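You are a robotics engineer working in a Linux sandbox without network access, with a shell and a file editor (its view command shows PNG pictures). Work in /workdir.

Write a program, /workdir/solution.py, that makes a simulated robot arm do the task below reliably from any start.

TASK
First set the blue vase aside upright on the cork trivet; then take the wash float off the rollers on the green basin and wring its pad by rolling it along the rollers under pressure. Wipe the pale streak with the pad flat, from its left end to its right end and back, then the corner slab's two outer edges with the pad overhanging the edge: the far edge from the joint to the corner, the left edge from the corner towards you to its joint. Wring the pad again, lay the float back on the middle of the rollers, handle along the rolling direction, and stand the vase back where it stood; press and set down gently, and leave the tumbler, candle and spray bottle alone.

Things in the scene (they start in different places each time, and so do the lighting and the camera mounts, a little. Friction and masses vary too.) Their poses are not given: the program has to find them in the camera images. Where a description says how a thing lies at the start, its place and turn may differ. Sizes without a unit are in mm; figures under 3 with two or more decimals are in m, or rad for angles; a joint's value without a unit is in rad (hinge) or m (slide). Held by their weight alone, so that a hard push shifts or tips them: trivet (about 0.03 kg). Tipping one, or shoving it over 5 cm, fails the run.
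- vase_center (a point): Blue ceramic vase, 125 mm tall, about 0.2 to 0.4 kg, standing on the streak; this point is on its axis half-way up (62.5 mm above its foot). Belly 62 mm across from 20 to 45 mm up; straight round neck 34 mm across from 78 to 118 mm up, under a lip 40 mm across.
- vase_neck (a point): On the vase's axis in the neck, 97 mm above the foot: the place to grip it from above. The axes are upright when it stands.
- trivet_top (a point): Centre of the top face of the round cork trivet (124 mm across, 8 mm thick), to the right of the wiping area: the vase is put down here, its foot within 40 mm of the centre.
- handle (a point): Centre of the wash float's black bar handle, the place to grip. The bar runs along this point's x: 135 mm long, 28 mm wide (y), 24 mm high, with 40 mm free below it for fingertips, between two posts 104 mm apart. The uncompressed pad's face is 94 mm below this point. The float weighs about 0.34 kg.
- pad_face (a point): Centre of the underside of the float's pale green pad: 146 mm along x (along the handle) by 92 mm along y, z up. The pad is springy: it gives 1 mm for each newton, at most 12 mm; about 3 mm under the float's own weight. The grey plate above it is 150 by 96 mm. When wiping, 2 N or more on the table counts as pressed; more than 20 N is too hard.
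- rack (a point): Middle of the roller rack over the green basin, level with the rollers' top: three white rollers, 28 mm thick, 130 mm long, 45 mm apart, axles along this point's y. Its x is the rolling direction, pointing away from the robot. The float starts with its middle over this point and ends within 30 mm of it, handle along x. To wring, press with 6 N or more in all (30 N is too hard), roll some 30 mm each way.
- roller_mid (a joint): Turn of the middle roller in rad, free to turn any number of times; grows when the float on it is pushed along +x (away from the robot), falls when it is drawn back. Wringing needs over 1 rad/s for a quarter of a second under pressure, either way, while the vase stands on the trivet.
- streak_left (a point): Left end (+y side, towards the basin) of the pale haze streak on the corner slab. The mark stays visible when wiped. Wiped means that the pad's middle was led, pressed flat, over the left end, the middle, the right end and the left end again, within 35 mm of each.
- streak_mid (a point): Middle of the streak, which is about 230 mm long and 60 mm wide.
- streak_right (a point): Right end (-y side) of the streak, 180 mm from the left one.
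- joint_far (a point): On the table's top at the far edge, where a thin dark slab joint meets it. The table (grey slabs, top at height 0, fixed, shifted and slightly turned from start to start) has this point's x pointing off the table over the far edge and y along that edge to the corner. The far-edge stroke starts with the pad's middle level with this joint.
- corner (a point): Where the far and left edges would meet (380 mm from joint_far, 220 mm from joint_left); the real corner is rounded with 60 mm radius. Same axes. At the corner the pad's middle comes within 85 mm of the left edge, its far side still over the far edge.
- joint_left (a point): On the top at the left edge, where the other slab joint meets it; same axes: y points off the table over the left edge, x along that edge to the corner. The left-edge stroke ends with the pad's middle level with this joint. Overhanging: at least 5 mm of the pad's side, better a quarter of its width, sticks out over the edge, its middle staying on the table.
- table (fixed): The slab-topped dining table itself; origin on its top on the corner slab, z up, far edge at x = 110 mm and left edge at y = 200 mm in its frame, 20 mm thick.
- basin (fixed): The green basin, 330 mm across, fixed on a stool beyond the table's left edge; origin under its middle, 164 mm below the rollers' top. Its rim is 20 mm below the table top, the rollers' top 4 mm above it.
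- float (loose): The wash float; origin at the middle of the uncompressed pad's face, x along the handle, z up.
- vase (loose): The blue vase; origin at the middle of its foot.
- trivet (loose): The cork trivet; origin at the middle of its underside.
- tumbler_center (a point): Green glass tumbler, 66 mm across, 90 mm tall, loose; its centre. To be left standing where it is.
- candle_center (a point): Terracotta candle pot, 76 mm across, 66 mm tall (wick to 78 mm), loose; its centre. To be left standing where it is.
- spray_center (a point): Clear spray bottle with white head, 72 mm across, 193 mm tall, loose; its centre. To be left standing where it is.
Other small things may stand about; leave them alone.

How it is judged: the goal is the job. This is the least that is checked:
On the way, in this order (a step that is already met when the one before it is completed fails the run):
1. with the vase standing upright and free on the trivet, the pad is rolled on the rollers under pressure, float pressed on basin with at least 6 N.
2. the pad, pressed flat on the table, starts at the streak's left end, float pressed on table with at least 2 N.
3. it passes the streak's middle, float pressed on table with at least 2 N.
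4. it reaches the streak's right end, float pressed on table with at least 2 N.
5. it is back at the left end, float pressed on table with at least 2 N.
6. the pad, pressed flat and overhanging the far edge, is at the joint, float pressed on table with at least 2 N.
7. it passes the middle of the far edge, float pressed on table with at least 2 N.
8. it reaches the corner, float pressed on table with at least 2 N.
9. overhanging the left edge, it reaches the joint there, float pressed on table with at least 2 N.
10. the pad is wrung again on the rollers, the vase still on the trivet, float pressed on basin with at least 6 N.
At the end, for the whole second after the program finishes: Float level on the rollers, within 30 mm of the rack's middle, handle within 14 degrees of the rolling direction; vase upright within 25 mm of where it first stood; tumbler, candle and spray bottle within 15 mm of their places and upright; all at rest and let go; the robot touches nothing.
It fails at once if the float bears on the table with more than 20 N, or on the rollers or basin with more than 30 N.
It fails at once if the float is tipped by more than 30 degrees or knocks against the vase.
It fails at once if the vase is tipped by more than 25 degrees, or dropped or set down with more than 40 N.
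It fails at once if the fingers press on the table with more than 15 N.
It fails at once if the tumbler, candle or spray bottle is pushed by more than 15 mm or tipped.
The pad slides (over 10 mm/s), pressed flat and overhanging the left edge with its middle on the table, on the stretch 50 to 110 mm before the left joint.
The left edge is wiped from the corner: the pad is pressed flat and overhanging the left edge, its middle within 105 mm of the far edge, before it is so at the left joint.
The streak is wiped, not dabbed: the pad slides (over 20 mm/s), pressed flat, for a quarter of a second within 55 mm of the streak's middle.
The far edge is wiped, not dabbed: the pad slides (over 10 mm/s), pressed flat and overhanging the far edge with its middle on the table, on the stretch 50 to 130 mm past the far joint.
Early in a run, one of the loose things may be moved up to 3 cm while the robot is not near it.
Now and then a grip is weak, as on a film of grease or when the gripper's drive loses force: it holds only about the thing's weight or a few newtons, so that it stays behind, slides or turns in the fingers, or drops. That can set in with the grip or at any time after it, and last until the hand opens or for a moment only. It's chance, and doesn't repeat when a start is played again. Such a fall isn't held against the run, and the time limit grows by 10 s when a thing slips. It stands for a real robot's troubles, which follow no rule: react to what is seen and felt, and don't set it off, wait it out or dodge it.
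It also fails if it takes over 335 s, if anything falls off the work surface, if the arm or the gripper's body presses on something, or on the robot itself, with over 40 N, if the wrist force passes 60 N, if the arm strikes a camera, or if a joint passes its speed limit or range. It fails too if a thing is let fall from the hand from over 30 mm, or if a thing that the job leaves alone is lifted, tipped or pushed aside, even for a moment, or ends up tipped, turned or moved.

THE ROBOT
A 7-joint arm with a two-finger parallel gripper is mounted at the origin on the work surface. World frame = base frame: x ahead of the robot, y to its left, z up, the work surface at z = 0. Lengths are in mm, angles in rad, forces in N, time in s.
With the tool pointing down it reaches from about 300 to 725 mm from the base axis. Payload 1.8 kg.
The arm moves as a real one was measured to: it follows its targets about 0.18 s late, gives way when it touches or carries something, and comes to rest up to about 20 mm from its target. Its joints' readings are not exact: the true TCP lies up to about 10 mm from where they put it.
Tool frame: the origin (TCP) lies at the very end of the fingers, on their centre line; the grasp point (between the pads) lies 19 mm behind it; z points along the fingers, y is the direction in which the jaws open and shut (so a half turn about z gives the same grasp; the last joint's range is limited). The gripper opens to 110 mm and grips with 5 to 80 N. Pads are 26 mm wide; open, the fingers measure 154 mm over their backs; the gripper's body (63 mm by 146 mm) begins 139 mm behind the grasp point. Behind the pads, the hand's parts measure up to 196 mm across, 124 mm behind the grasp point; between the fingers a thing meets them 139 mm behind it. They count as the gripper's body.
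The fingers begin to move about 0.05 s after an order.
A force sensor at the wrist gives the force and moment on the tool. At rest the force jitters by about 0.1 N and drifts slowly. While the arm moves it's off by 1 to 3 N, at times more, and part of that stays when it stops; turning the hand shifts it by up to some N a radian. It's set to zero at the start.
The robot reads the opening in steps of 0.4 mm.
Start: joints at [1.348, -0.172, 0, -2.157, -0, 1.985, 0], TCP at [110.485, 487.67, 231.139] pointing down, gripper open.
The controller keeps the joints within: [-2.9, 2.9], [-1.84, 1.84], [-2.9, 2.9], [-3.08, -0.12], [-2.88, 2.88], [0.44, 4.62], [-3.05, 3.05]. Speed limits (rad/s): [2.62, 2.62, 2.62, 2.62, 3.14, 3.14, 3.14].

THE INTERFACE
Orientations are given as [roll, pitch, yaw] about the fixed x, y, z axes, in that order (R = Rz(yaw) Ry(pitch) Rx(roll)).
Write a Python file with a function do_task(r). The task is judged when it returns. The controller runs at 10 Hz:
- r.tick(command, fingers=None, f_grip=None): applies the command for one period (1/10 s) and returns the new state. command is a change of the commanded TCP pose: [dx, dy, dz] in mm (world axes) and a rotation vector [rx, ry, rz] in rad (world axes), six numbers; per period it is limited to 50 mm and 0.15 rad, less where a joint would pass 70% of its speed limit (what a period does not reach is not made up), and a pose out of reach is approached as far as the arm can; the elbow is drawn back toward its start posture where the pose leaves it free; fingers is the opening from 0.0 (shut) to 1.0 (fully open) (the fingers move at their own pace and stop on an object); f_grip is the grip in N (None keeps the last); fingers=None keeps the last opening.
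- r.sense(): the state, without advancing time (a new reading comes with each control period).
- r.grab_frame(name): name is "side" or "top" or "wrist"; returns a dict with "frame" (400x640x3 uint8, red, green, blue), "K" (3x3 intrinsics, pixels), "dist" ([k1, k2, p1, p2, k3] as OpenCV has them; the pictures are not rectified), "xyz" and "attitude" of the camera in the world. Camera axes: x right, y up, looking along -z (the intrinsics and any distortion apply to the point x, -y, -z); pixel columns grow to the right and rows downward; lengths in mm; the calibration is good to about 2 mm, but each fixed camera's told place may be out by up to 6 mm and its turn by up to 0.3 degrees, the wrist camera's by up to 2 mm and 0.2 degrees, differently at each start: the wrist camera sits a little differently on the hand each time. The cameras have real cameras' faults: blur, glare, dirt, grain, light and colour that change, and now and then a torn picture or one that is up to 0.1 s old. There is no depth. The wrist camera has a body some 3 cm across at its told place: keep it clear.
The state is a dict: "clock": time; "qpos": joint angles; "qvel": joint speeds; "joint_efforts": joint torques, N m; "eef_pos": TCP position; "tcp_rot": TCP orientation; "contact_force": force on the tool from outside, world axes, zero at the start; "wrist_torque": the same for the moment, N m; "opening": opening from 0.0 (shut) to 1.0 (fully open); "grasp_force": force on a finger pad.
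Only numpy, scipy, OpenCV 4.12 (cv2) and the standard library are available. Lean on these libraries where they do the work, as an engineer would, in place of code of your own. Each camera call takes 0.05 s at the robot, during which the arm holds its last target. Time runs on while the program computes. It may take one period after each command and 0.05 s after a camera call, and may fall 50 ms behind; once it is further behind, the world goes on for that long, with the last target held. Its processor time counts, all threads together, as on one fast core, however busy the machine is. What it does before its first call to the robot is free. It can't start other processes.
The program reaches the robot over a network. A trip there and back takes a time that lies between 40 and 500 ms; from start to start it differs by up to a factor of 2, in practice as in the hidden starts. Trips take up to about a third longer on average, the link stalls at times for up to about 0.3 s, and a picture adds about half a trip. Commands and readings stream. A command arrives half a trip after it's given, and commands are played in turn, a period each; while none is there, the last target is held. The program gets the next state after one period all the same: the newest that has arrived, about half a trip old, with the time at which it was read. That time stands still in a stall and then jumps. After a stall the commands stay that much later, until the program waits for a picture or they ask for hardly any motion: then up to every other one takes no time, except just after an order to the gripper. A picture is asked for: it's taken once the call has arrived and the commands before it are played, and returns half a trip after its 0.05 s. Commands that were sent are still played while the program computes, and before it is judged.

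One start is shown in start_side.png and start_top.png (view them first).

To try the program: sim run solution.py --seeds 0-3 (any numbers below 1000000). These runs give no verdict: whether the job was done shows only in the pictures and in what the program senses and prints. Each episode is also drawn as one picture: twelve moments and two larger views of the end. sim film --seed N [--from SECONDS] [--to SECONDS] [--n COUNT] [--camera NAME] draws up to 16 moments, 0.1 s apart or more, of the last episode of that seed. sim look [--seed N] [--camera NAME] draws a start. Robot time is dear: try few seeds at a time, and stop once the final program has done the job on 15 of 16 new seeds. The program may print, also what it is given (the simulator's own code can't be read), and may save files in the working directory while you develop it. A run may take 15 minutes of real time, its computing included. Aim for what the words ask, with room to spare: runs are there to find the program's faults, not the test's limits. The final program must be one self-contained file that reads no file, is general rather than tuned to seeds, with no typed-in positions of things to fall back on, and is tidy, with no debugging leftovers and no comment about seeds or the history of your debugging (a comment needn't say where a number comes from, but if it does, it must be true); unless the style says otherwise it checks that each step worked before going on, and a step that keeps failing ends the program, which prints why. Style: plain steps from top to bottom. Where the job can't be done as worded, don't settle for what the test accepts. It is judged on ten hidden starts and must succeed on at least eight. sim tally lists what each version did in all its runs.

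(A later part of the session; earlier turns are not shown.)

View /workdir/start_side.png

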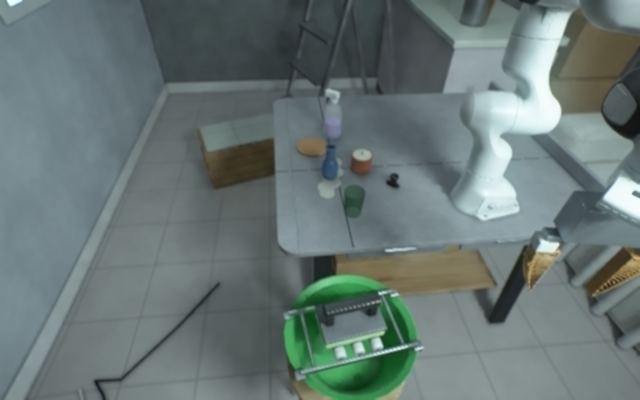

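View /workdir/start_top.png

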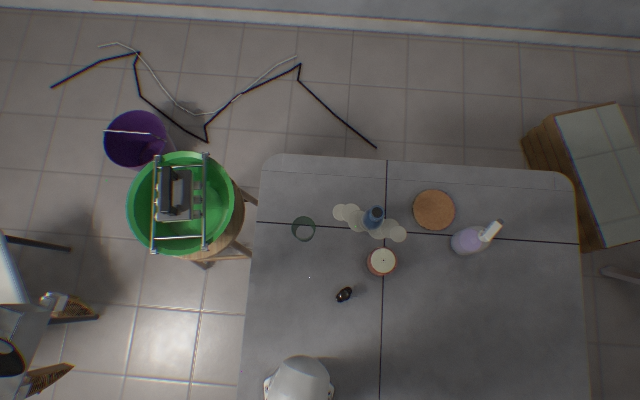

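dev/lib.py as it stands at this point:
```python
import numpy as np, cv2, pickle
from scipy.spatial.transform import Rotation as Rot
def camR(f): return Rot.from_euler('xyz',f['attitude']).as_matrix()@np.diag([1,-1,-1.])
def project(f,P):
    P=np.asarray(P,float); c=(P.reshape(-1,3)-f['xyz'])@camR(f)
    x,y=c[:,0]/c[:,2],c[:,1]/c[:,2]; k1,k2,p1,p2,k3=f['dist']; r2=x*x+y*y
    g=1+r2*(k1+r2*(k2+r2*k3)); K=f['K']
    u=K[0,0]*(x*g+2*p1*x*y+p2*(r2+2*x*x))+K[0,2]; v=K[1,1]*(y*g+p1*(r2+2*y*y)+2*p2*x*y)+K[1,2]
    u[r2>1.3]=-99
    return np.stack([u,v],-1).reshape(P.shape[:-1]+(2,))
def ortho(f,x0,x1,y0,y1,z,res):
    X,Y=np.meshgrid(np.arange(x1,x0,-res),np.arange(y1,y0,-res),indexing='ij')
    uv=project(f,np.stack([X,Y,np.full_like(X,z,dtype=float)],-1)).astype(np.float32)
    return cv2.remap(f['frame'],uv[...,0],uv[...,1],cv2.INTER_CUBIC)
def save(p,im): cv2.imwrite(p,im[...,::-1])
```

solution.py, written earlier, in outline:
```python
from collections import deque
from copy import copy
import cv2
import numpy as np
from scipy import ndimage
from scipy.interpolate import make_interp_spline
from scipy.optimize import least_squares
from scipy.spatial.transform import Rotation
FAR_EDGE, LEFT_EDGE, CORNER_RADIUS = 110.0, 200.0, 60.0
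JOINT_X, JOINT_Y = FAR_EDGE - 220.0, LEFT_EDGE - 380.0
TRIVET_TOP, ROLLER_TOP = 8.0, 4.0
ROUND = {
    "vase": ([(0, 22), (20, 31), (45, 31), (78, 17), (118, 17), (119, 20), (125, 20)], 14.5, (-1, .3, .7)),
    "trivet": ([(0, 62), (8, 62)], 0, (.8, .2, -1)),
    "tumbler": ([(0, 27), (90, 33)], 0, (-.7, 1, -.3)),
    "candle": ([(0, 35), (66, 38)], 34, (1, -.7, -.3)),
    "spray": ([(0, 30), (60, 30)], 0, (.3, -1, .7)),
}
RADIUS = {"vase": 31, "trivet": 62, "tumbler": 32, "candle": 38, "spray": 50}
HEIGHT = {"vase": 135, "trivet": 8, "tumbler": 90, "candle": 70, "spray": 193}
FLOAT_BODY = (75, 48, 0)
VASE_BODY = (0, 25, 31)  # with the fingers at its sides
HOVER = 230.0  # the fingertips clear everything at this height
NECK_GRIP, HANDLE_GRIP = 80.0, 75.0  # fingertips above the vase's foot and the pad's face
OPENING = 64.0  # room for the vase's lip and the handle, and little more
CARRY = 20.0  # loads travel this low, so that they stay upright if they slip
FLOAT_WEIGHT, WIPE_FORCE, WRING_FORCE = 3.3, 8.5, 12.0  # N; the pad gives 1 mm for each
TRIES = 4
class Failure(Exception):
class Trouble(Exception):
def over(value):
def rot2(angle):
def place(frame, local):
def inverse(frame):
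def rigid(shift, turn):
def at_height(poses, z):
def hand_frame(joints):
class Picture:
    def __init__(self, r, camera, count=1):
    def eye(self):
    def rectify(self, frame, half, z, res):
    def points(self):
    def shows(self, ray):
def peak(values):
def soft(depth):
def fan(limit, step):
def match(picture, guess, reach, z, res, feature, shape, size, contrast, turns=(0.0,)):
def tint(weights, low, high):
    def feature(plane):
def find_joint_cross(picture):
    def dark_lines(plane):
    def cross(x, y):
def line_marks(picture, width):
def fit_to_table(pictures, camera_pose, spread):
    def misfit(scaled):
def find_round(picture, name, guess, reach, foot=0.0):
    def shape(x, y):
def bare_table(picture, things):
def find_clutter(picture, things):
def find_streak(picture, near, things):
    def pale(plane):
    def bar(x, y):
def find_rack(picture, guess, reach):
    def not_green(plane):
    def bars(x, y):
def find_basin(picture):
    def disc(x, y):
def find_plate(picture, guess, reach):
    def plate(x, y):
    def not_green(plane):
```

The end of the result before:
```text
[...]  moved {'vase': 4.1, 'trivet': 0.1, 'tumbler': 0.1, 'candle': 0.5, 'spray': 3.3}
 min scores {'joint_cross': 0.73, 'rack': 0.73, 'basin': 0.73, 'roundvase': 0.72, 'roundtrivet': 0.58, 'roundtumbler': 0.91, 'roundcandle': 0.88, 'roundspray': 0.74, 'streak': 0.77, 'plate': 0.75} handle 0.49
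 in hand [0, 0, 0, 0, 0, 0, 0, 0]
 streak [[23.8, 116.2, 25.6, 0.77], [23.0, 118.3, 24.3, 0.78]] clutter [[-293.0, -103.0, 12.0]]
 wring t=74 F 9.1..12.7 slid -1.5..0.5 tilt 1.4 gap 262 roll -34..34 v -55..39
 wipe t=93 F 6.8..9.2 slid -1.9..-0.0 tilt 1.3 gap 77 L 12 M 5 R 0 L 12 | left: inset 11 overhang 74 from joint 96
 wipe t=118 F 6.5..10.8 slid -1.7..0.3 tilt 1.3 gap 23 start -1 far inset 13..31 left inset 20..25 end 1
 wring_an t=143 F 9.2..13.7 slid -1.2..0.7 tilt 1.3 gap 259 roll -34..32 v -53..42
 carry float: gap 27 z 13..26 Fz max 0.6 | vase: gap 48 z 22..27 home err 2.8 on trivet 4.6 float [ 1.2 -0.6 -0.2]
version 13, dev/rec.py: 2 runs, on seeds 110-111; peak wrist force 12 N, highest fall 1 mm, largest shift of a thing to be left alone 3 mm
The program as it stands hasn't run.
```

```bash
cd /workdir && cp solution.py dev/v13.py; sim run dev/rec.py --seeds 112-115 | tee dev/r.log | grep -v "peaks\|drawn\|printed"; python3 dev/judge.py $(grep saved dev/r.log | awk '{print $2}'); sim tally | tail -2
```

```text
seed 112: ran (195.71 s, 3.57 s of it while the program computed)
    Done.
    saved 61fbc2
seed 113: ran (202.4 s, 3.94 s of it while the program computed)
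    Done.
    saved 4d6ad2
seed 114: ran (199.97 s, 2.86 s of it while the program computed)
    Done.
    saved 151058
seed 115: ran (204.14 s, 4.05 s of it while the program computed)
    Done.
    saved 79de36
4 run
===== 61fbc2 t 193
 at {'vase': [-26.0, 107.0], 'trivet': [70.0, -362.0], 'tumbler': [-150.0, -189.0], 'candle': [-141.0, -12.0], 'spray': [-60.0, -389.0]}
 moved {'vase': 2.4, 'trivet': 0.3, 'tumbler': 0.2, 'candle': 0.1, 'spray': 0.6}
 min scores {'joint_cross': 0.73, 'rack': 0.69, 'basin': 0.69, 'roundvase': 0.79, 'roundtrivet': 0.57, 'roundtumbler': 0.87, 'roundcandle': 0.86, 'roundspray': 0.89, 'streak': 0.86, 'plate': 0.79} handle 0.33
 in hand [-1, -1, -1, -1, -1, -1, -1, -1]
 streak [[-15.9, 78.5, 8.2, 0.87], [-16.7, 78.7, 8.2, 0.86]] clutter [[-274.0, -112.0, 28.0]]
 wring t=70 F 9.3..13.4 slid -2.7..-1.3 tilt 1.1 gap 332 roll -32..33 v -53..32
 wipe t=90 F 6.6..10.1 slid -2.7..-1.2 tilt 0.7 gap 46 L 1 M 7 R 3 L 3 | left: inset 31 overhang 48 from joint 79
 wipe t=120 F 6.6..10.1 slid -3.7..-1.5 tilt 1.3 gap 46 start -0 far inset 12..29 left inset 21..25 end -1
 wring_an t=146 F 9.6..14.1 slid -2.9..-1.4 tilt 1.2 gap 331 roll -34..32 v -56..39
 carry float: gap 51 z 14..27 Fz max 0.6 | vase: gap 45 z 21..27 home err 0.6 on trivet 8.5 float [ 2.1 -4.8 -0.2]
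===== 4d6ad2 t 199
 at {'vase': [41.0, -72.0], 'trivet': [-92.0, -293.0], 'tumbler': [-149.0, -168.0], 'candle': [-116.0, 15.0], 'spray': [32.0, -350.0]}
 moved {'vase': 1.5, 'trivet': 0.6, 'tumbler': 0.8, 'candle': '?', 'spray': 0.7}
 min scores {'joint_cross': 0.53, 'rack': 0.72, 'basin': 0.72, 'roundvase': 0.76, 'roundtrivet': 0.59, 'roundtumbler': 0.9, 'roundcandle': 0.87, 'roundspray': 0.92, 'streak': 0.87, 'plate': 0.77} handle 0.33
 in hand [2, 2, 2, 2, 2, 3, 2, 2]
 streak [[32.6, -100.2, -9.6, 0.87], [31.4, -100.8, -9.3, 0.88]] clutter [[-270.0, -84.0, 18.0], [-287.0, -67.0, 11.0]]
 wring t=75 F 9.3..13.6 slid -0.3..0.9 tilt 1.3 gap 333 roll -35..32 v -62..45
 wipe t=99 F 6.5..10.6 slid -1.2..0.7 tilt 1.1 gap 22 L 2 M 2 R 3 L 3 | left: inset 209 overhang -132 from joint 154
 wipe t=124 F 6.7..11.3 slid -0.6..0.7 tilt 1.2 gap 44 start 1 far inset 18..29 left inset 19..23 end 2
 wring_an t=155 F 9.7..16.8 slid -1.0..1.6 tilt 1.3 gap 332 roll -36..32 v -57..36
 carry float: gap 50 z 14..27 Fz max 0.5 | vase: gap 41 z 23..28 home err 1.3 on trivet 3.1 float [ 0.6 -3.8 -0.1]
===== 151058 t 196
 at {'vase': [-67.0, -31.0], 'trivet': [-205.0, -376.0], 'tumbler': [-187.0, -152.0], 'candle': [-202.0, 56.0], 'spray': [28.0, -356.0]}
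 moved {'vase': '?', 'trivet': 0.0, 'tumbler': 0.1, 'candle': 0.1, 'spray': 0.2}
 min scores {'joint_cross': 0.69, 'rack': 0.74, 'basin': 0.74, 'roundvase': 0.81, 'roundtrivet': 0.57, 'roundtumbler': 0.9, 'roundcandle': 0.84, 'roundspray': 0.92, 'streak': 0.86, 'plate': 0.78} handle 0.62
 in hand [0, 0, -1, -1, -1, 0, -1, 0]
 streak [[-81.6, 8.0, 11.6, 0.86], [-80.5, 8.5, 11.9, 0.87]] clutter [[-297.0, -79.0, 25.0]]
 wring t=76 F 9.7..13.6 slid -2.1..-0.4 tilt 1.6 gap 300 roll -36..35 v -62..48
 wipe t=96 F 6.4..10.2 slid -2.1..0.1 tilt 1.1 gap 22 L 4 M 6 R 0 L 6 | left: inset 101 overhang -21 from joint 17
 wipe t=120 F 6.8..11.4 slid -2.4..-1.0 tilt 0.8 gap 37 start 2 far inset 18..29 left inset 22..24 end 0
 wring_an t=150 F 9.8..13.9 slid -2.2..-0.5 tilt 1.5 gap 300 roll -36..32 v -57..49
 carry float: gap 25 z 16..27 Fz max 0.6 | vase: gap 23 z 22..26 home err 1.6 on trivet 6.1 float [ 3.5 -1.9  0. ]
===== 79de36 t 201
 at {'vase': [-1.0, -53.0], 'trivet': [-53.0, -335.0], 'tumbler': [-141.0, 50.0], 'candle': [-177.0, -197.0], 'spray': [48.0, -423.0]}
 moved {'vase': 2.4, 'trivet': 0.4, 'tumbler': '?', 'candle': 0.3, 'spray': 1.4}
 min scores {'joint_cross': 0.76, 'rack': 0.58, 'basin': 0.58, 'roundvase': 0.79, 'roundtrivet': 0.57, 'roundtumbler': 0.75, 'roundcandle': 0.85, 'roundspray': 0.92, 'streak': 0.88, 'plate': 0.76} handle 0.34
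 in hand [0, 0, 0, 0, 0, 0, -1, 0]
 streak [[1.9, -87.6, 5.3, 0.88], [0.2, -88.1, 5.4, 0.89]] clutter []
 wring t=76 F 9.1..13.8 slid 0.3..2.1 tilt 1.2 gap 278 roll -35..31 v -56..40
 wipe t=100 F 6.6..11.1 slid -0.6..1.9 tilt 1.0 gap 26 L 2 M 5 R 1 L 1 | left: inset 197 overhang -121 from joint 104
 wipe t=126 F 6.6..10.8 slid -0.3..1.9 tilt 1.5 gap 42 start 1 far inset 19..29 left inset 20..27 end 1
 wring_an t=156 F 9.6..14.9 slid 0.9..2.7 tilt 1.3 gap 278 roll -35..32 v -57..45
 carry float: gap 38 z 13..27 Fz max 0.8 | vase: gap 51 z 22..26 home err 2.9 on trivet 6.5 float [ 0.9 -4.9 -0.1]
version 13, dev/rec.py: 6 runs, on seeds 110-115; peak wrist force 14 N, highest fall 1 mm, largest shift of a thing to be left alone 3 mm
The program as it stands hasn't run.
```

```bash
cd /workdir && cp pics/j.png pics/j1.png; sim run dev/rec.py --seeds 116-119 | tee dev/r.log | grep -v "peaks\|drawn\|printed"; python3 dev/judge.py $(grep saved dev/r.log | awk '{print $2}'); sim tally | tail -2
```

```text
seed 116: ran (209.92 s, 4.29 s of it while the program computed)
    Done.
    saved 0d5c0c
seed 117: ran (200.66 s, 4.61 s of it while the program computed)
    Done.
    saved 35534a
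seed 118: ran (186.23 s, 3.9 s of it while the program computed)
    Done.
    saved aa2d37
seed 119: ran (230.1 s, 4.64 s of it while the program computed)
    Trouble while wringing the pad: the float has slid or turned in the fingers, by 9 mm.
    Done.
    saved 7e2a17
4 run
===== 0d5c0c t 206
 at {'vase': [-24.0, 42.0], 'trivet': [-2.0, -373.0], 'tumbler': [-115.0, 15.0], 'candle': [-144.0, -164.0], 'spray': [-9.0, -240.0]}
 moved {'vase': '?', 'trivet': 0.0, 'tumbler': 0.3, 'candle': 0.1, 'spray': 0.5}
 min scores {'joint_cross': 0.74, 'rack': 0.77, 'basin': 0.77, 'roundvase': 0.71, 'roundtrivet': 0.58, 'roundtumbler': 0.91, 'roundcandle': 0.89, 'roundspray': 0.84, 'streak': 0.85, 'plate': 0.81} handle 0.47
 in hand [1, 1, 0, 0, 0, 1, 0, 1]
 streak [[-37.5, 34.4, -29.7, 0.88], [-36.4, 32.2, -29.1, 0.85]] clutter []
 wring t=78 F 9.1..14.1 slid 0.8..2.8 tilt 1.5 gap 312 roll -36..33 v -62..46
 wipe t=98 F 6.5..10.0 slid 0.4..2.1 tilt 0.9 gap 7 L 1 M 22 R 25 L 3 | left: inset 85 overhang -12 from joint 114
 wipe t=126 F 6.5..10.5 slid 0.4..2.3 tilt 1.4 gap 20 start 2 far inset 14..30 left inset 20..26 end 1
 wring_an t=157 F 9.8..14.2 slid 0.8..2.8 tilt 1.4 gap 310 roll -36..31 v -50..45
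 carry float: gap 20 z 16..27 Fz max 0.6 | vase: gap 25 z 19..29 home err 2.7 on trivet 10.9 float [ 2.1 -1.   0.2]
===== 35534a t 197
 at {'vase': [-36.0, -22.0], 'trivet': [-26.0, -409.0], 'tumbler': [-195.0, 20.0], 'candle': [-140.0, -165.0], 'spray': [-145.0, -322.0]}
 moved {'vase': '?', 'trivet': 0.4, 'tumbler': 0.3, 'candle': 0.1, 'spray': 9.2}
 min scores {'joint_cross': 0.58, 'rack': 0.72, 'basin': 0.72, 'roundvase': 0.81, 'roundtrivet': 0.59, 'roundtumbler': 0.89, 'roundcandle': 0.88, 'roundspray': 0.79, 'streak': 0.86, 'plate': 0.78} handle 0.34
 in hand [-1, -3, -1, -1, -1, 0, -2, -1]
 streak [[-42.1, -5.2, 12.5, 0.87], [-42.2, -4.8, 12.1, 0.86]] clutter [[-290.0, -88.0, 17.0], [-311.0, -78.0, 17.0]]
 wring t=76 F 9.0..15.9 slid -0.1..1.6 tilt 1.3 gap 335 roll -37..34 v -61..39
 wipe t=97 F 7.1..9.5 slid -0.3..1.3 tilt 1.3 gap 45 L 1 M 5 R 0 L 0 | left: inset 116 overhang -35 from joint 48
 wipe t=120 F 6.5..11.2 slid 0.1..1.5 tilt 0.9 gap 77 start 0 far inset 19..29 left inset 22..25 end 1
 wring_an t=151 F 9.1..14.8 slid -0.1..2.0 tilt 1.4 gap 333 roll -37..33 v -50..44
 carry float: gap 61 z 15..26 Fz max 0.9 | vase: gap 41 z 17..29 home err 0.7 on trivet 6.3 float [ 4.7 -0.2  0.3]
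===== aa2d37 t 183
 at {'vase': [-85.0, -54.0], 'trivet': [37.0, -377.0], 'tumbler': [-197.0, 67.0], 'candle': [-132.0, -201.0], 'spray': [-131.0, -398.0]}
 moved {'vase': '?', 'trivet': 0.2, 'tumbler': '?', 'candle': 0.0, 'spray': 0.4}
 min scores {'joint_cross': 0.57, 'rack': 0.73, 'basin': 0.73, 'roundvase': 0.76, 'roundtrivet': 0.58, 'roundtumbler': 0.58, 'roundcandle': 0.86, 'roundspray': 0.86, 'streak': 0.74, 'plate': 0.78} handle 0.47
 in hand [-2, -2, -2, -2, -2, -1, -2, -2]
 streak [[-81.3, -62.9, 2.6, 0.74], [-82.8, -61.9, 2.3, 0.79]] clutter []
 wring t=69 F 9.0..14.1 slid -3.4..-1.7 tilt 1.5 gap 235 roll -34..35 v -58..45
 wipe t=89 F 6.6..9.8 slid -3.1..-1.4 tilt 1.2 gap 12 L 1 M 8 R 25 L 2 | left: inset 172 overhang -98 from joint 22
 wipe t=112 F 6.5..9.6 slid -3.1..-1.6 tilt 0.9 gap 31 start 2 far inset 19..29 left inset 23..24 end 2
 wring_an t=141 F 9.6..12.7 slid -3.6..-1.7 tilt 1.6 gap 234 roll -33..33 v -57..38
 carry float: gap 30 z 14..26 Fz max 1.0 | vase: gap 26 z 21..29 home err 1.7 on trivet 6.2 float [ 0.8  1.5 -0.7]
===== 7e2a17 t 226
 at {'vase': [-79.0, 47.0], 'trivet': [-165.0, -419.0], 'tumbler': [-170.0, -38.0], 'candle': [-167.0, -144.0], 'spray': [21.0, -363.0]}
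 moved {'vase': '?', 'trivet': 0.1, 'tumbler': 0.0, 'candle': 0.1, 'spray': 0.9}
 min scores {'joint_cross': 0.73, 'rack': 0.74, 'basin': 0.74, 'roundvase': 0.78, 'roundtrivet': 0.57, 'roundtumbler': 0.94, 'roundcandle': 0.88, 'roundspray': 0.93, 'streak': 0.87, 'plate': 0.69} handle 0.49
 in hand [-2, -2, -2, -2, -2, -2, -1, -2, -2]
 streak [[-64.0, 76.5, -15.9, 0.87], [-64.1, 75.8, -16.0, 0.89]] clutter [[-287.0, -116.0, 15.0]]
 wring t=82 F 9.9..13.0 slid 3.1..11.3 tilt 1.6 gap 377 roll 1..34 v -2..48
 wring t=106 F 9.3..13.9 slid -2.0..-0.7 tilt 1.7 gap 370 roll -35..34 v -67..42
 wipe t=126 F 6.5..9.9 slid -1.9..-0.4 tilt 1.0 gap 19 L 19 M 10 R 13 L 19 | left: inset 57 overhang 17 from joint 70
 wipe t=150 F 6.8..11.1 slid -2.4..-0.7 tilt 1.4 gap 59 start 0 far inset 11..28 left inset 23..24 end 2
 wring_an t=176 F 9.6..15.2 slid -2.8..-0.4 tilt 1.4 gap 374 roll -34..33 v -61..43
 carry float: gap 60 z 15..26 Fz max 0.6 | vase: gap 26 z 22..27 home err 4.4 on trivet 6.0 float [ 2.2 -1.9 -0. ]
version 13, dev/rec.py: 10 runs, on seeds 110-119; peak wrist force 14 N, highest fall 1 mm, largest shift of a thing to be left alone 4 mm
The program as it stands hasn't run.
```

```bash
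cd /workdir && cp pics/j.png pics/j2.png; sim run dev/rec.py --seeds 120-123 | tee dev/r.log | grep -v "peaks\|drawn\|printed"; python3 dev/judge.py $(grep saved dev/r.log | awk '{print $2}'); sim tally | tail -2
```

```text
seed 120: ran (206.81 s, 3.67 s of it while the program computed)
    Done.
    saved 7958ca
seed 121: ran (198.97 s, 4.58 s of it while the program computed)
    Done.
    saved c70b73
seed 122: ran (192.57 s, 4.4 s of it while the program computed)
    Done.
    saved b5c33b
seed 123: ran (203.3 s, 4.33 s of it while the program computed)
    Done.
    saved e4c799
4 run
===== 7958ca t 203
 at {'vase': [-68.0, -74.0], 'trivet': [-17.0, -381.0], 'tumbler': [-168.0, -153.0], 'candle': [-216.0, 6.0], 'spray': [-158.0, -352.0]}
 moved {'vase': '?', 'trivet': 0.2, 'tumbler': 1.4, 'candle': 0.3, 'spray': 3.6}
 min scores {'joint_cross': 0.76, 'rack': 0.61, 'basin': 0.61, 'roundvase': 0.75, 'roundtrivet': 0.58, 'roundtumbler': 0.78, 'roundcandle': 0.78, 'roundspray': 0.79, 'streak': 0.38, 'plate': 0.78} handle 0.43
 in hand [-4, -4, -5, -5, -5, -4, -5, -4]
 streak [[-61.7, -39.1, -8.6, 0.38], [-62.1, -33.4, -8.4, 0.88]] clutter []
 wring t=78 F 9.5..15.1 slid 1.9..3.7 tilt 1.6 gap 358 roll -37..33 v -60..44
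 wipe t=101 F 6.5..11.2 slid 1.9..4.1 tilt 1.0 gap 18 L 0 M 12 R 3 L 2 | left: inset 142 overhang -65 from joint 64
 wipe t=128 F 6.5..11.7 slid 2.1..3.9 tilt 0.9 gap 80 start 1 far inset 18..29 left inset 23..25 end 1
 wring_an t=159 F 9.0..13.5 slid 2.0..3.7 tilt 1.6 gap 358 roll -36..33 v -61..47
 carry float: gap 72 z 15..26 Fz max 0.8 | vase: gap 35 z 17..27 home err 2.7 on trivet 5.4 float [ 4.7 -0.5  0. ]
===== c70b73 t 195
 at {'vase': [-34.0, -70.0], 'trivet': [-9.0, -283.0], 'tumbler': [-135.0, -15.0], 'candle': [-142.0, -140.0], 'spray': [-153.0, -374.0]}
 moved {'vase': '?', 'trivet': 0.1, 'tumbler': 0.3, 'candle': 0.0, 'spray': 0.6}
 min scores {'joint_cross': 0.63, 'rack': 0.73, 'basin': 0.73, 'roundvase': 0.82, 'roundtrivet': 0.57, 'roundtumbler': 0.88, 'roundcandle': 0.87, 'roundspray': 0.85, 'streak': 0.87, 'plate': 0.77} handle 0.31
 in hand [-5, -5, -6, -5, -4, -4, -5, -5]
 streak [[-36.0, -47.0, -4.3, 0.87], [-35.9, -47.0, -4.1, 0.88]] clutter [[-291.0, -86.0, 24.0]]
 wring t=76 F 9.4..14.8 slid 1.3..2.8 tilt 1.3 gap 370 roll -36..32 v -58..39
 wipe t=98 F 6.8..9.7 slid 1.0..2.4 tilt 1.0 gap 18 L 2 M 10 R 12 L 2 | left: inset 155 overhang -79 from joint 79
 wipe t=123 F 6.6..11.2 slid 1.2..2.6 tilt 1.1 gap 15 start 2 far inset 15..29 left inset 22..26 end -1
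 wring_an t=153 F 9.5..13.6 slid 0.7..2.7 tilt 1.6 gap 369 roll -37..33 v -58..49
 carry float: gap 24 z 14..27 Fz max 0.7 | vase: gap 33 z 22..27 home err 2.4 on trivet 9.4 float [ 6.6 -1.3  0.1]
===== b5c33b t 190
 at {'vase': [-39.0, -39.0], 'trivet': [-21.0, -427.0], 'tumbler': [-171.0, 17.0], 'candle': [-169.0, -115.0], 'spray': [49.0, -315.0]}
 moved {'vase': '?', 'trivet': 0.1, 'tumbler': 0.2, 'candle': 0.3, 'spray': 1.2}
 min scores {'joint_cross': 0.74, 'rack': 0.64, 'basin': 0.64, 'roundvase': 0.79, 'roundtrivet': 0.57, 'roundtumbler': 0.92, 'roundcandle': 0.88, 'roundspray': 0.91, 'streak': 0.87, 'plate': 0.76} handle 0.43
 in hand [-1, -1, -1, -1, -1, -1, -1, -1]
 streak [[-37.8, -49.6, -18.0, 0.87], [-37.7, -48.9, -18.0, 0.89]] clutter []
 wring t=69 F 9.2..13.6 slid -1.5..-0.3 tilt 1.3 gap 338 roll -34..33 v -56..42
 wipe t=90 F 6.4..9.7 slid -1.4..-0.1 tilt 0.7 gap 25 L 0 M 4 R 6 L 2 | left: inset 162 overhang -80 from joint 98
 wipe t=114 F 6.4..9.6 slid -1.7..-0.2 tilt 1.0 gap 16 start 5 far inset 18..29 left inset 22..25 end 1
 wring_an t=144 F 9.1..12.7 slid -1.6..-0.4 tilt 1.1 gap 340 roll -32..30 v -49..36
 carry float: gap 20 z 12..26 Fz max 0.6 | vase: gap 28 z 21..27 home err 2.8 on trivet 13.1 float [-0.3 -2.6 -0.4]
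===== e4c799 t 200
 at {'vase': [3.0, -170.0], 'trivet': [78.0, -359.0], 'tumbler': [-136.0, -207.0], 'candle': [-172.0, 15.0], 'spray': [-117.0, -390.0]}
 moved {'vase': 9.1, 'trivet': 5.5, 'tumbler': '?', 'candle': 0.2, 'spray': 2.5}
 min scores {'joint_cross': 0.48, 'rack': 0.62, 'basin': 0.62, 'roundvase': 0.75, 'roundtrivet': 0.5, 'roundtumbler': 0.63, 'roundcandle': 0.8, 'roundspray': 0.85, 'streak': 0.86, 'plate': 0.79} handle 0.6
 in hand [-2, -2, -2, -3, -2, -1, -3, -2]
 streak [[9.7, -143.6, -30.4, 0.86], [9.5, -143.1, -30.2, 0.88]] clutter [[-292.0, -86.0, 24.0]]
 wring t=74 F 9.4..13.5 slid -2.6..-1.1 tilt 1.3 gap 336 roll -35..32 v -60..48
 wipe t=99 F 6.7..10.9 slid -3.2..-0.9 tilt 1.3 gap 24 L 2 M 1 R 5 L 2 | left: inset 263 overhang -177 from joint 167
 wipe t=123 F 6.9..10.8 slid -3.1..-1.5 tilt 1.2 gap 42 start 2 far inset 18..29 left inset 21..25 end 2
 wring_an t=153 F 9.2..14.3 slid -2.9..-1.3 tilt 1.4 gap 335 roll -36..33 v -56..46
 carry float: gap 44 z 15..27 Fz max 0.6 | vase: gap 71 z 18..28 home err 8.1 on trivet 15.5 float [ 4.7 -2.8  0.3]
version 13, dev/rec.py: 14 runs, on seeds 110-123; peak wrist force 14 N, highest fall 1 mm, largest shift of a thing to be left alone 7 mm
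The program as it stands hasn't run.
```

```bash
cd /workdir && cp pics/j.png pics/j3.png; python3 - <<'E'
import sys; sys.path.insert(0,'/workdir/dev'); sys.path.insert(0,'/workdir')
from lib import pickle
from solution import *
np.set_printoptions(suppress=True,linewidth=220,precision=1)
L=pickle.load(open('data/r_e4c799.pkl','rb'))
for n,i,a,o in L['calls']:
    if n=='find_round' and a[0] in('vase','trivet'): print(i,a[0],a[2],o)
E
sim run dev/rec.py --seeds 124-127 | tee dev/r.log | grep -v "peaks\|drawn\|printed"; python3 dev/judge.py $(grep saved dev/r.log | awk '{print $2}'); sim tally | tail -2
```

```text
143 vase (310, 420) (array([   2.7, -170.5]), np.float32(0.8785406))
143 trivet (310, 420) (array([  78. , -358.8]), np.float32(0.94939446))
186 vase 75 (array([   0.9, -169.1]), np.float32(0.8887842))
400 vase 75 (array([  63.1, -354.7]), np.float32(0.8231322))
400 trivet 45 (array([  79.6, -358.7]), np.float32(0.6390477))
472 vase 45 (array([  67. , -357.7]), np.float32(0.7549596))
472 trivet 45 (array([  77.2, -356.3]), np.float32(0.50215423))
1547 vase 75 (array([  63.3, -355.1]), np.float32(0.8180424))
1775 vase 75 (array([   8.7, -171.2]), np.float32(0.88874257))
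seed 124: ran (189.17 s, 4.3 s of it while the program computed)
    Done.
    saved 4ac626
seed 125: ran (203.92 s, 3.57 s of it while the program computed)
    Done.
    saved e3ae6b
seed 126: ran (192.41 s, 3.77 s of it while the program computed)
    Done.
    saved d428d1
seed 127: ran (192.86 s, 4.22 s of it while the program computed)
    Done.
    saved d36f61
4 run
===== 4ac626 t 186
 at {'vase': [-27.0, -78.0], 'trivet': [-154.0, -308.0], 'tumbler': [-200.0, -127.0], 'candle': [-200.0, 27.0], 'spray': [44.0, -370.0]}
 moved {'vase': '?', 'trivet': 0.3, 'tumbler': 0.1, 'candle': 0.3, 'spray': 0.1}
 min scores {'joint_cross': 0.7, 'rack': 0.75, 'basin': 0.75, 'roundvase': 0.8, 'roundtrivet': 0.62, 'roundtumbler': 0.92, 'roundcandle': 0.81, 'roundspray': 0.94, 'streak': 0.88, 'plate': 0.79} handle 0.58
 in hand [-1, -1, -1, -2, -2, -2, -2, -1]
 streak [[-32.2, -97.4, -8.4, 0.88], [-32.4, -97.9, -8.6, 0.89]] clutter [[-298.0, -91.0, 30.0]]
 wring t=72 F 9.1..13.5 slid -1.6..-0.2 tilt 1.6 gap 309 roll -36..35 v -59..43
 wipe t=93 F 6.5..9.5 slid -1.4..0.1 tilt 1.1 gap 27 L 1 M 5 R 4 L 2 | left: inset 210 overhang -132 from joint 90
 wipe t=115 F 6.5..10.0 slid -1.6..0.3 tilt 1.0 gap 65 start 1 far inset 19..29 left inset 22..25 end 0
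 wring_an t=145 F 9.4..12.7 slid -1.5..0.0 tilt 1.5 gap 310 roll -34..33 v -54..44
 carry float: gap 66 z 14..26 Fz max 0.6 | vase: gap 49 z 20..27 home err 5.0 on trivet 1.4 float [2.2 2.3 0. ]
===== e3ae6b t 200
 at {'vase': [-71.0, -41.0], 'trivet': [25.0, -365.0], 'tumbler': [-207.0, -132.0], 'candle': [-208.0, 13.0], 'spray': [-79.0, -354.0]}
 moved {'vase': '?', 'trivet': 0.1, 'tumbler': '?', 'candle': 0.1, 'spray': 0.2}
 min scores {'joint_cross': 0.74, 'rack': 0.71, 'basin': 0.71, 'roundvase': 0.78, 'roundtrivet': 0.5, 'roundtumbler': 0.69, 'roundcandle': 0.79, 'roundspray': 0.9, 'streak': 0.87, 'plate': 0.75} handle 0.41
 in hand [-3, -3, -3, -3, -3, -3, -4, -3]
 streak [[-48.0, 1.3, -24.0, 0.87], [-47.3, 3.1, -24.2, 0.88]] clutter []
 wring t=79 F 9.0..14.7 slid 1.2..2.6 tilt 1.5 gap 305 roll -37..35 v -62..41
 wipe t=101 F 7.1..9.5 slid 0.2..2.2 tilt 1.1 gap 28 L 2 M 5 R 1 L 0 | left: inset 113 overhang -28 from joint 100
 wipe t=126 F 6.4..10.3 slid 0.5..2.8 tilt 1.6 gap 51 start 1 far inset 7..30 left inset 22..24 end 2
 wring_an t=153 F 9.6..16.4 slid 1.3..3.1 tilt 1.4 gap 305 roll -39..36 v -60..53
 carry float: gap 52 z 14..27 Fz max 0.6 | vase: gap 34 z 21..29 home err 3.1 on trivet 13.6 float [ 3.6 -0.7  0.1]
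===== d428d1 t 189
 at {'vase': [-68.0, 21.0], 'trivet': [49.0, -366.0], 'tumbler': [-155.0, 51.0], 'candle': [-136.0, -179.0], 'spray': [-86.0, -366.0]}
 moved {'vase': '?', 'trivet': 0.1, 'tumbler': '?', 'candle': 0.0, 'spray': 2.3}
 min scores {'joint_cross': 0.57, 'rack': 0.76, 'basin': 0.76, 'roundvase': 0.8, 'roundtrivet': 0.57, 'roundtumbler': 0.89, 'roundcandle': 0.89, 'roundspray': 0.87, 'streak': 0.88, 'plate': 0.77} handle 0.57
 in hand [-1, -1, -1, 0, -1, 0, 0, -1]
 streak [[-69.6, -1.7, -20.5, 0.88], [-69.7, -2.5, -20.9, 0.88]] clutter [[-267.0, -104.0, 13.0]]
 wring t=70 F 9.4..13.5 slid -1.6..-0.5 tilt 1.4 gap 257 roll -34..34 v -58..41
 wipe t=91 F 6.9..9.7 slid -2.0..-0.5 tilt 1.0 gap 11 L 0 M 6 R 25 L 3 | left: inset 119 overhang -37 from joint 72
 wipe t=114 F 6.8..9.8 slid -2.2..-0.7 tilt 1.0 gap 45 start 0 far inset 19..30 left inset 20..25 end 0
 wring_an t=144 F 9.5..12.9 slid -2.2..-0.6 tilt 1.4 gap 257 roll -33..32 v -54..41
 carry float: gap 29 z 13..26 Fz max 0.5 | vase: gap 24 z 23..28 home err 3.8 on trivet 5.7 float [ 2.   1.1 -0.2]
===== d36f61 t 189
 at {'vase': [56.0, -86.0], 'trivet': [67.0, -343.0], 'tumbler': [-163.0, 53.0], 'candle': [-139.0, -144.0], 'spray': [-82.0, -362.0]}
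 moved {'vase': 2.6, 'trivet': 0.5, 'tumbler': '?', 'candle': '?', 'spray': 0.7}
 min scores {'joint_cross': 0.58, 'rack': 0.72, 'basin': 0.72, 'roundvase': 0.82, 'roundtrivet': 0.59, 'roundtumbler': 0.83, 'roundcandle': 0.88, 'roundspray': 0.88, 'streak': 0.87, 'plate': 0.77} handle 0.42
 in hand [4, -2, 4, 4, 4, 4, 4, -2]
 streak [[54.7, -78.4, 3.9, 0.87], [55.2, -78.0, 3.7, 0.88]] clutter []
 wring t=71 F 9.4..13.6 slid -1.0..0.6 tilt 1.5 gap 289 roll -35..34 v -60..48
 wipe t=94 F 6.8..9.9 slid -0.8..0.7 tilt 0.8 gap 40 L 3 M 5 R 1 L 0 | left: inset 186 overhang -110 from joint 163
 wipe t=119 F 6.4..10.5 slid -1.5..0.7 tilt 1.3 gap 30 start 3 far inset 13..28 left inset 19..24 end -2
 wring_an t=146 F 9.7..13.3 slid -0.8..0.6 tilt 1.5 gap 290 roll -35..32 v -57..44
 carry float: gap 36 z 11..28 Fz max 0.5 | vase: gap 67 z 22..29 home err 2.7 on trivet 3.2 float [ 1.1  0.7 -0.2]
version 13, dev/rec.py: 18 runs, on seeds 110-127; peak wrist force 14 N, highest fall 1 mm, largest shift of a thing to be left alone 7 mm
The program as it stands hasn't run.
```

```bash
cd /workdir && cmp solution.py dev/v13.py && sim run solution.py --seeds 6; sim tally | tail -3; python3 -m pyflakes solution.py 2>/dev/null; grep -n -i "seed\|debug\|open(" solution.py; wc -l solution.py; python3 - <<'E'
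import cv2,numpy as np
ims=[cv2.imread(f'pics/{n}.png') for n in('j1','j2','j3','j')]
t=[]
for im in ims:
    h,w=im.shape[0]//2,im.shape[1]//3
    t.append(np.hstack([im[:h,:w],im[:h,w:2*w],im[:h,2*w:3*w],im[h:2*h,:w]]))
cv2.imwrite('pics/all.png',cv2.resize(np.vstack(t),None,fx=.8,fy=.8,interpolation=cv2.INTER_AREA))
E
```

View /workdir/pics/all.png

```text
seed 6: ran (194.25 s, 3.12 s of it while the program computed)
  peaks (forces smoothed over 0.04 s; joint_speed as a share of its limit): {'wrist_N': 11.45, 'joint_speed': 0.4}
  printed:
    Not all done: part of the streak cannot be wiped without pushing a thing.
seed 6 drawn, picture: /workdir/pics/film_66_6.png
1 run
version 12, dev/rec.py: 10 runs, on seeds 21,102,104-111; peak wrist force 17 N, highest fall 1 mm, largest shift of a thing to be left alone 418 mm
version 13, dev/rec.py: 18 runs, on seeds 110-127; peak wrist force 14 N, highest fall 1 mm, largest shift of a thing to be left alone 7 mm
version 14, solution.py as it stands: 1 runs, on seeds 6; peak wrist force 11 N, highest fall 1 mm, largest shift of a thing to be left alone 3 mm
913 solution.py
```

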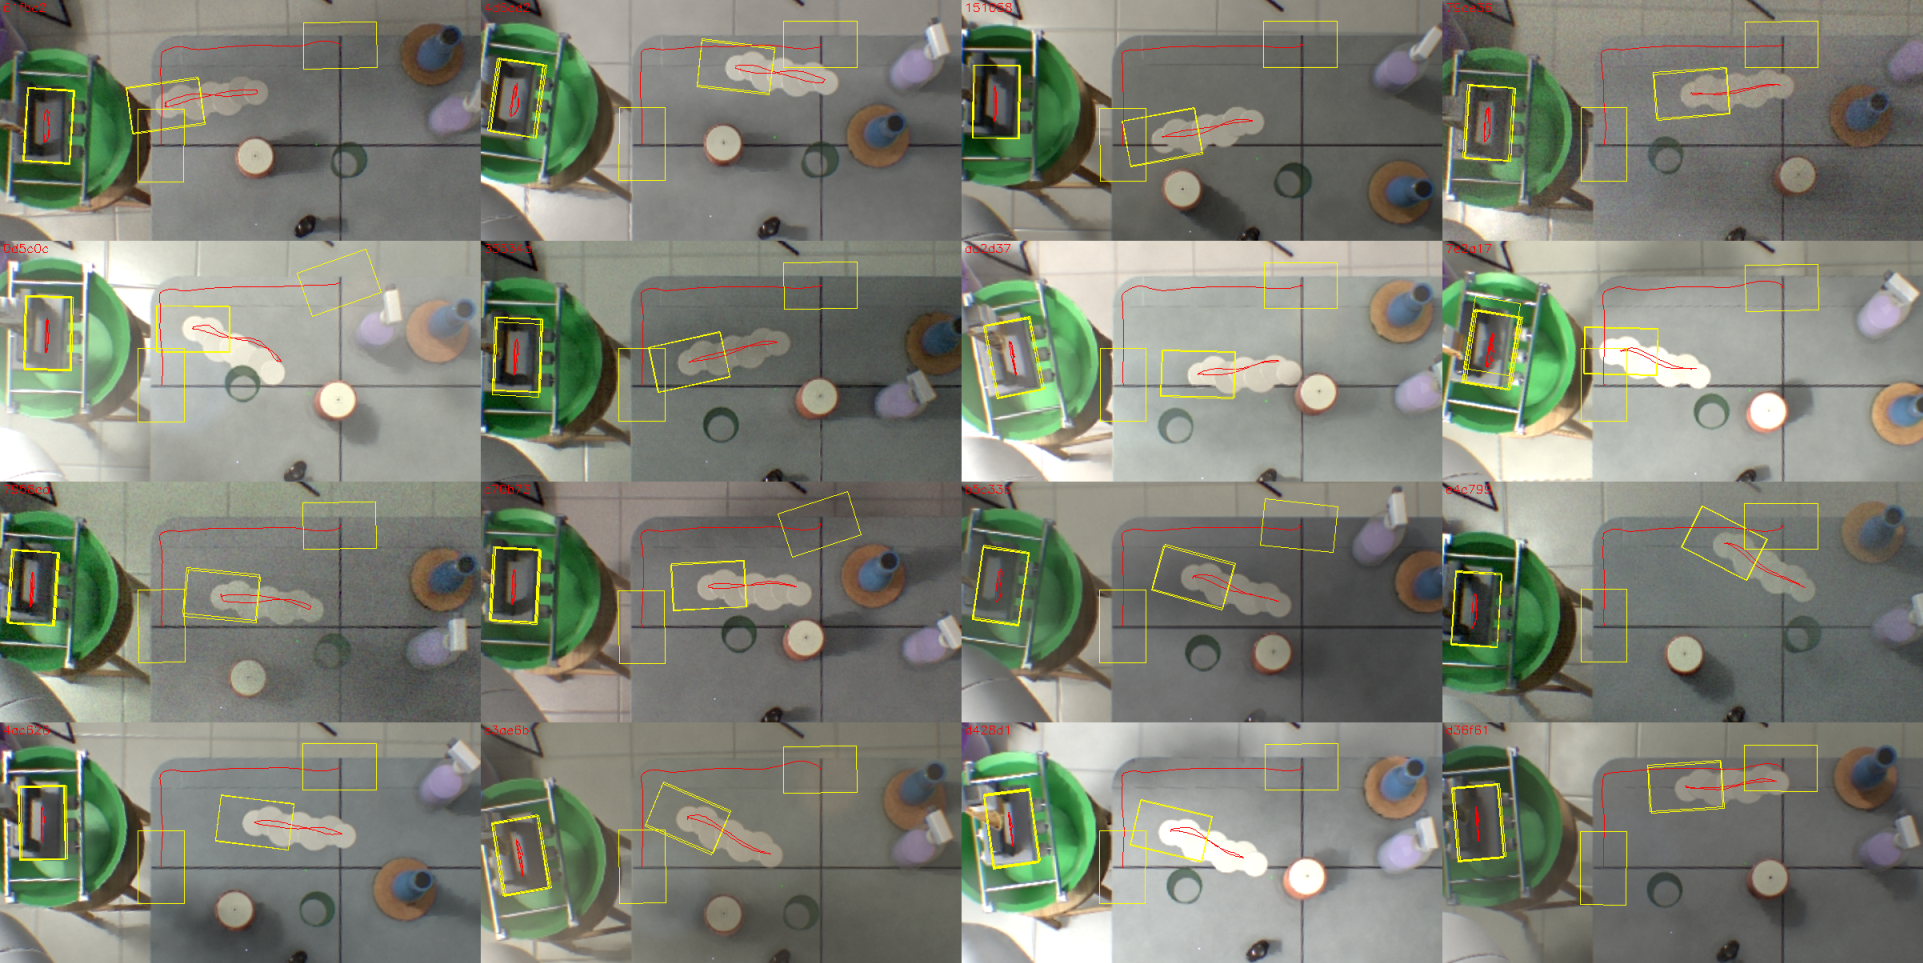

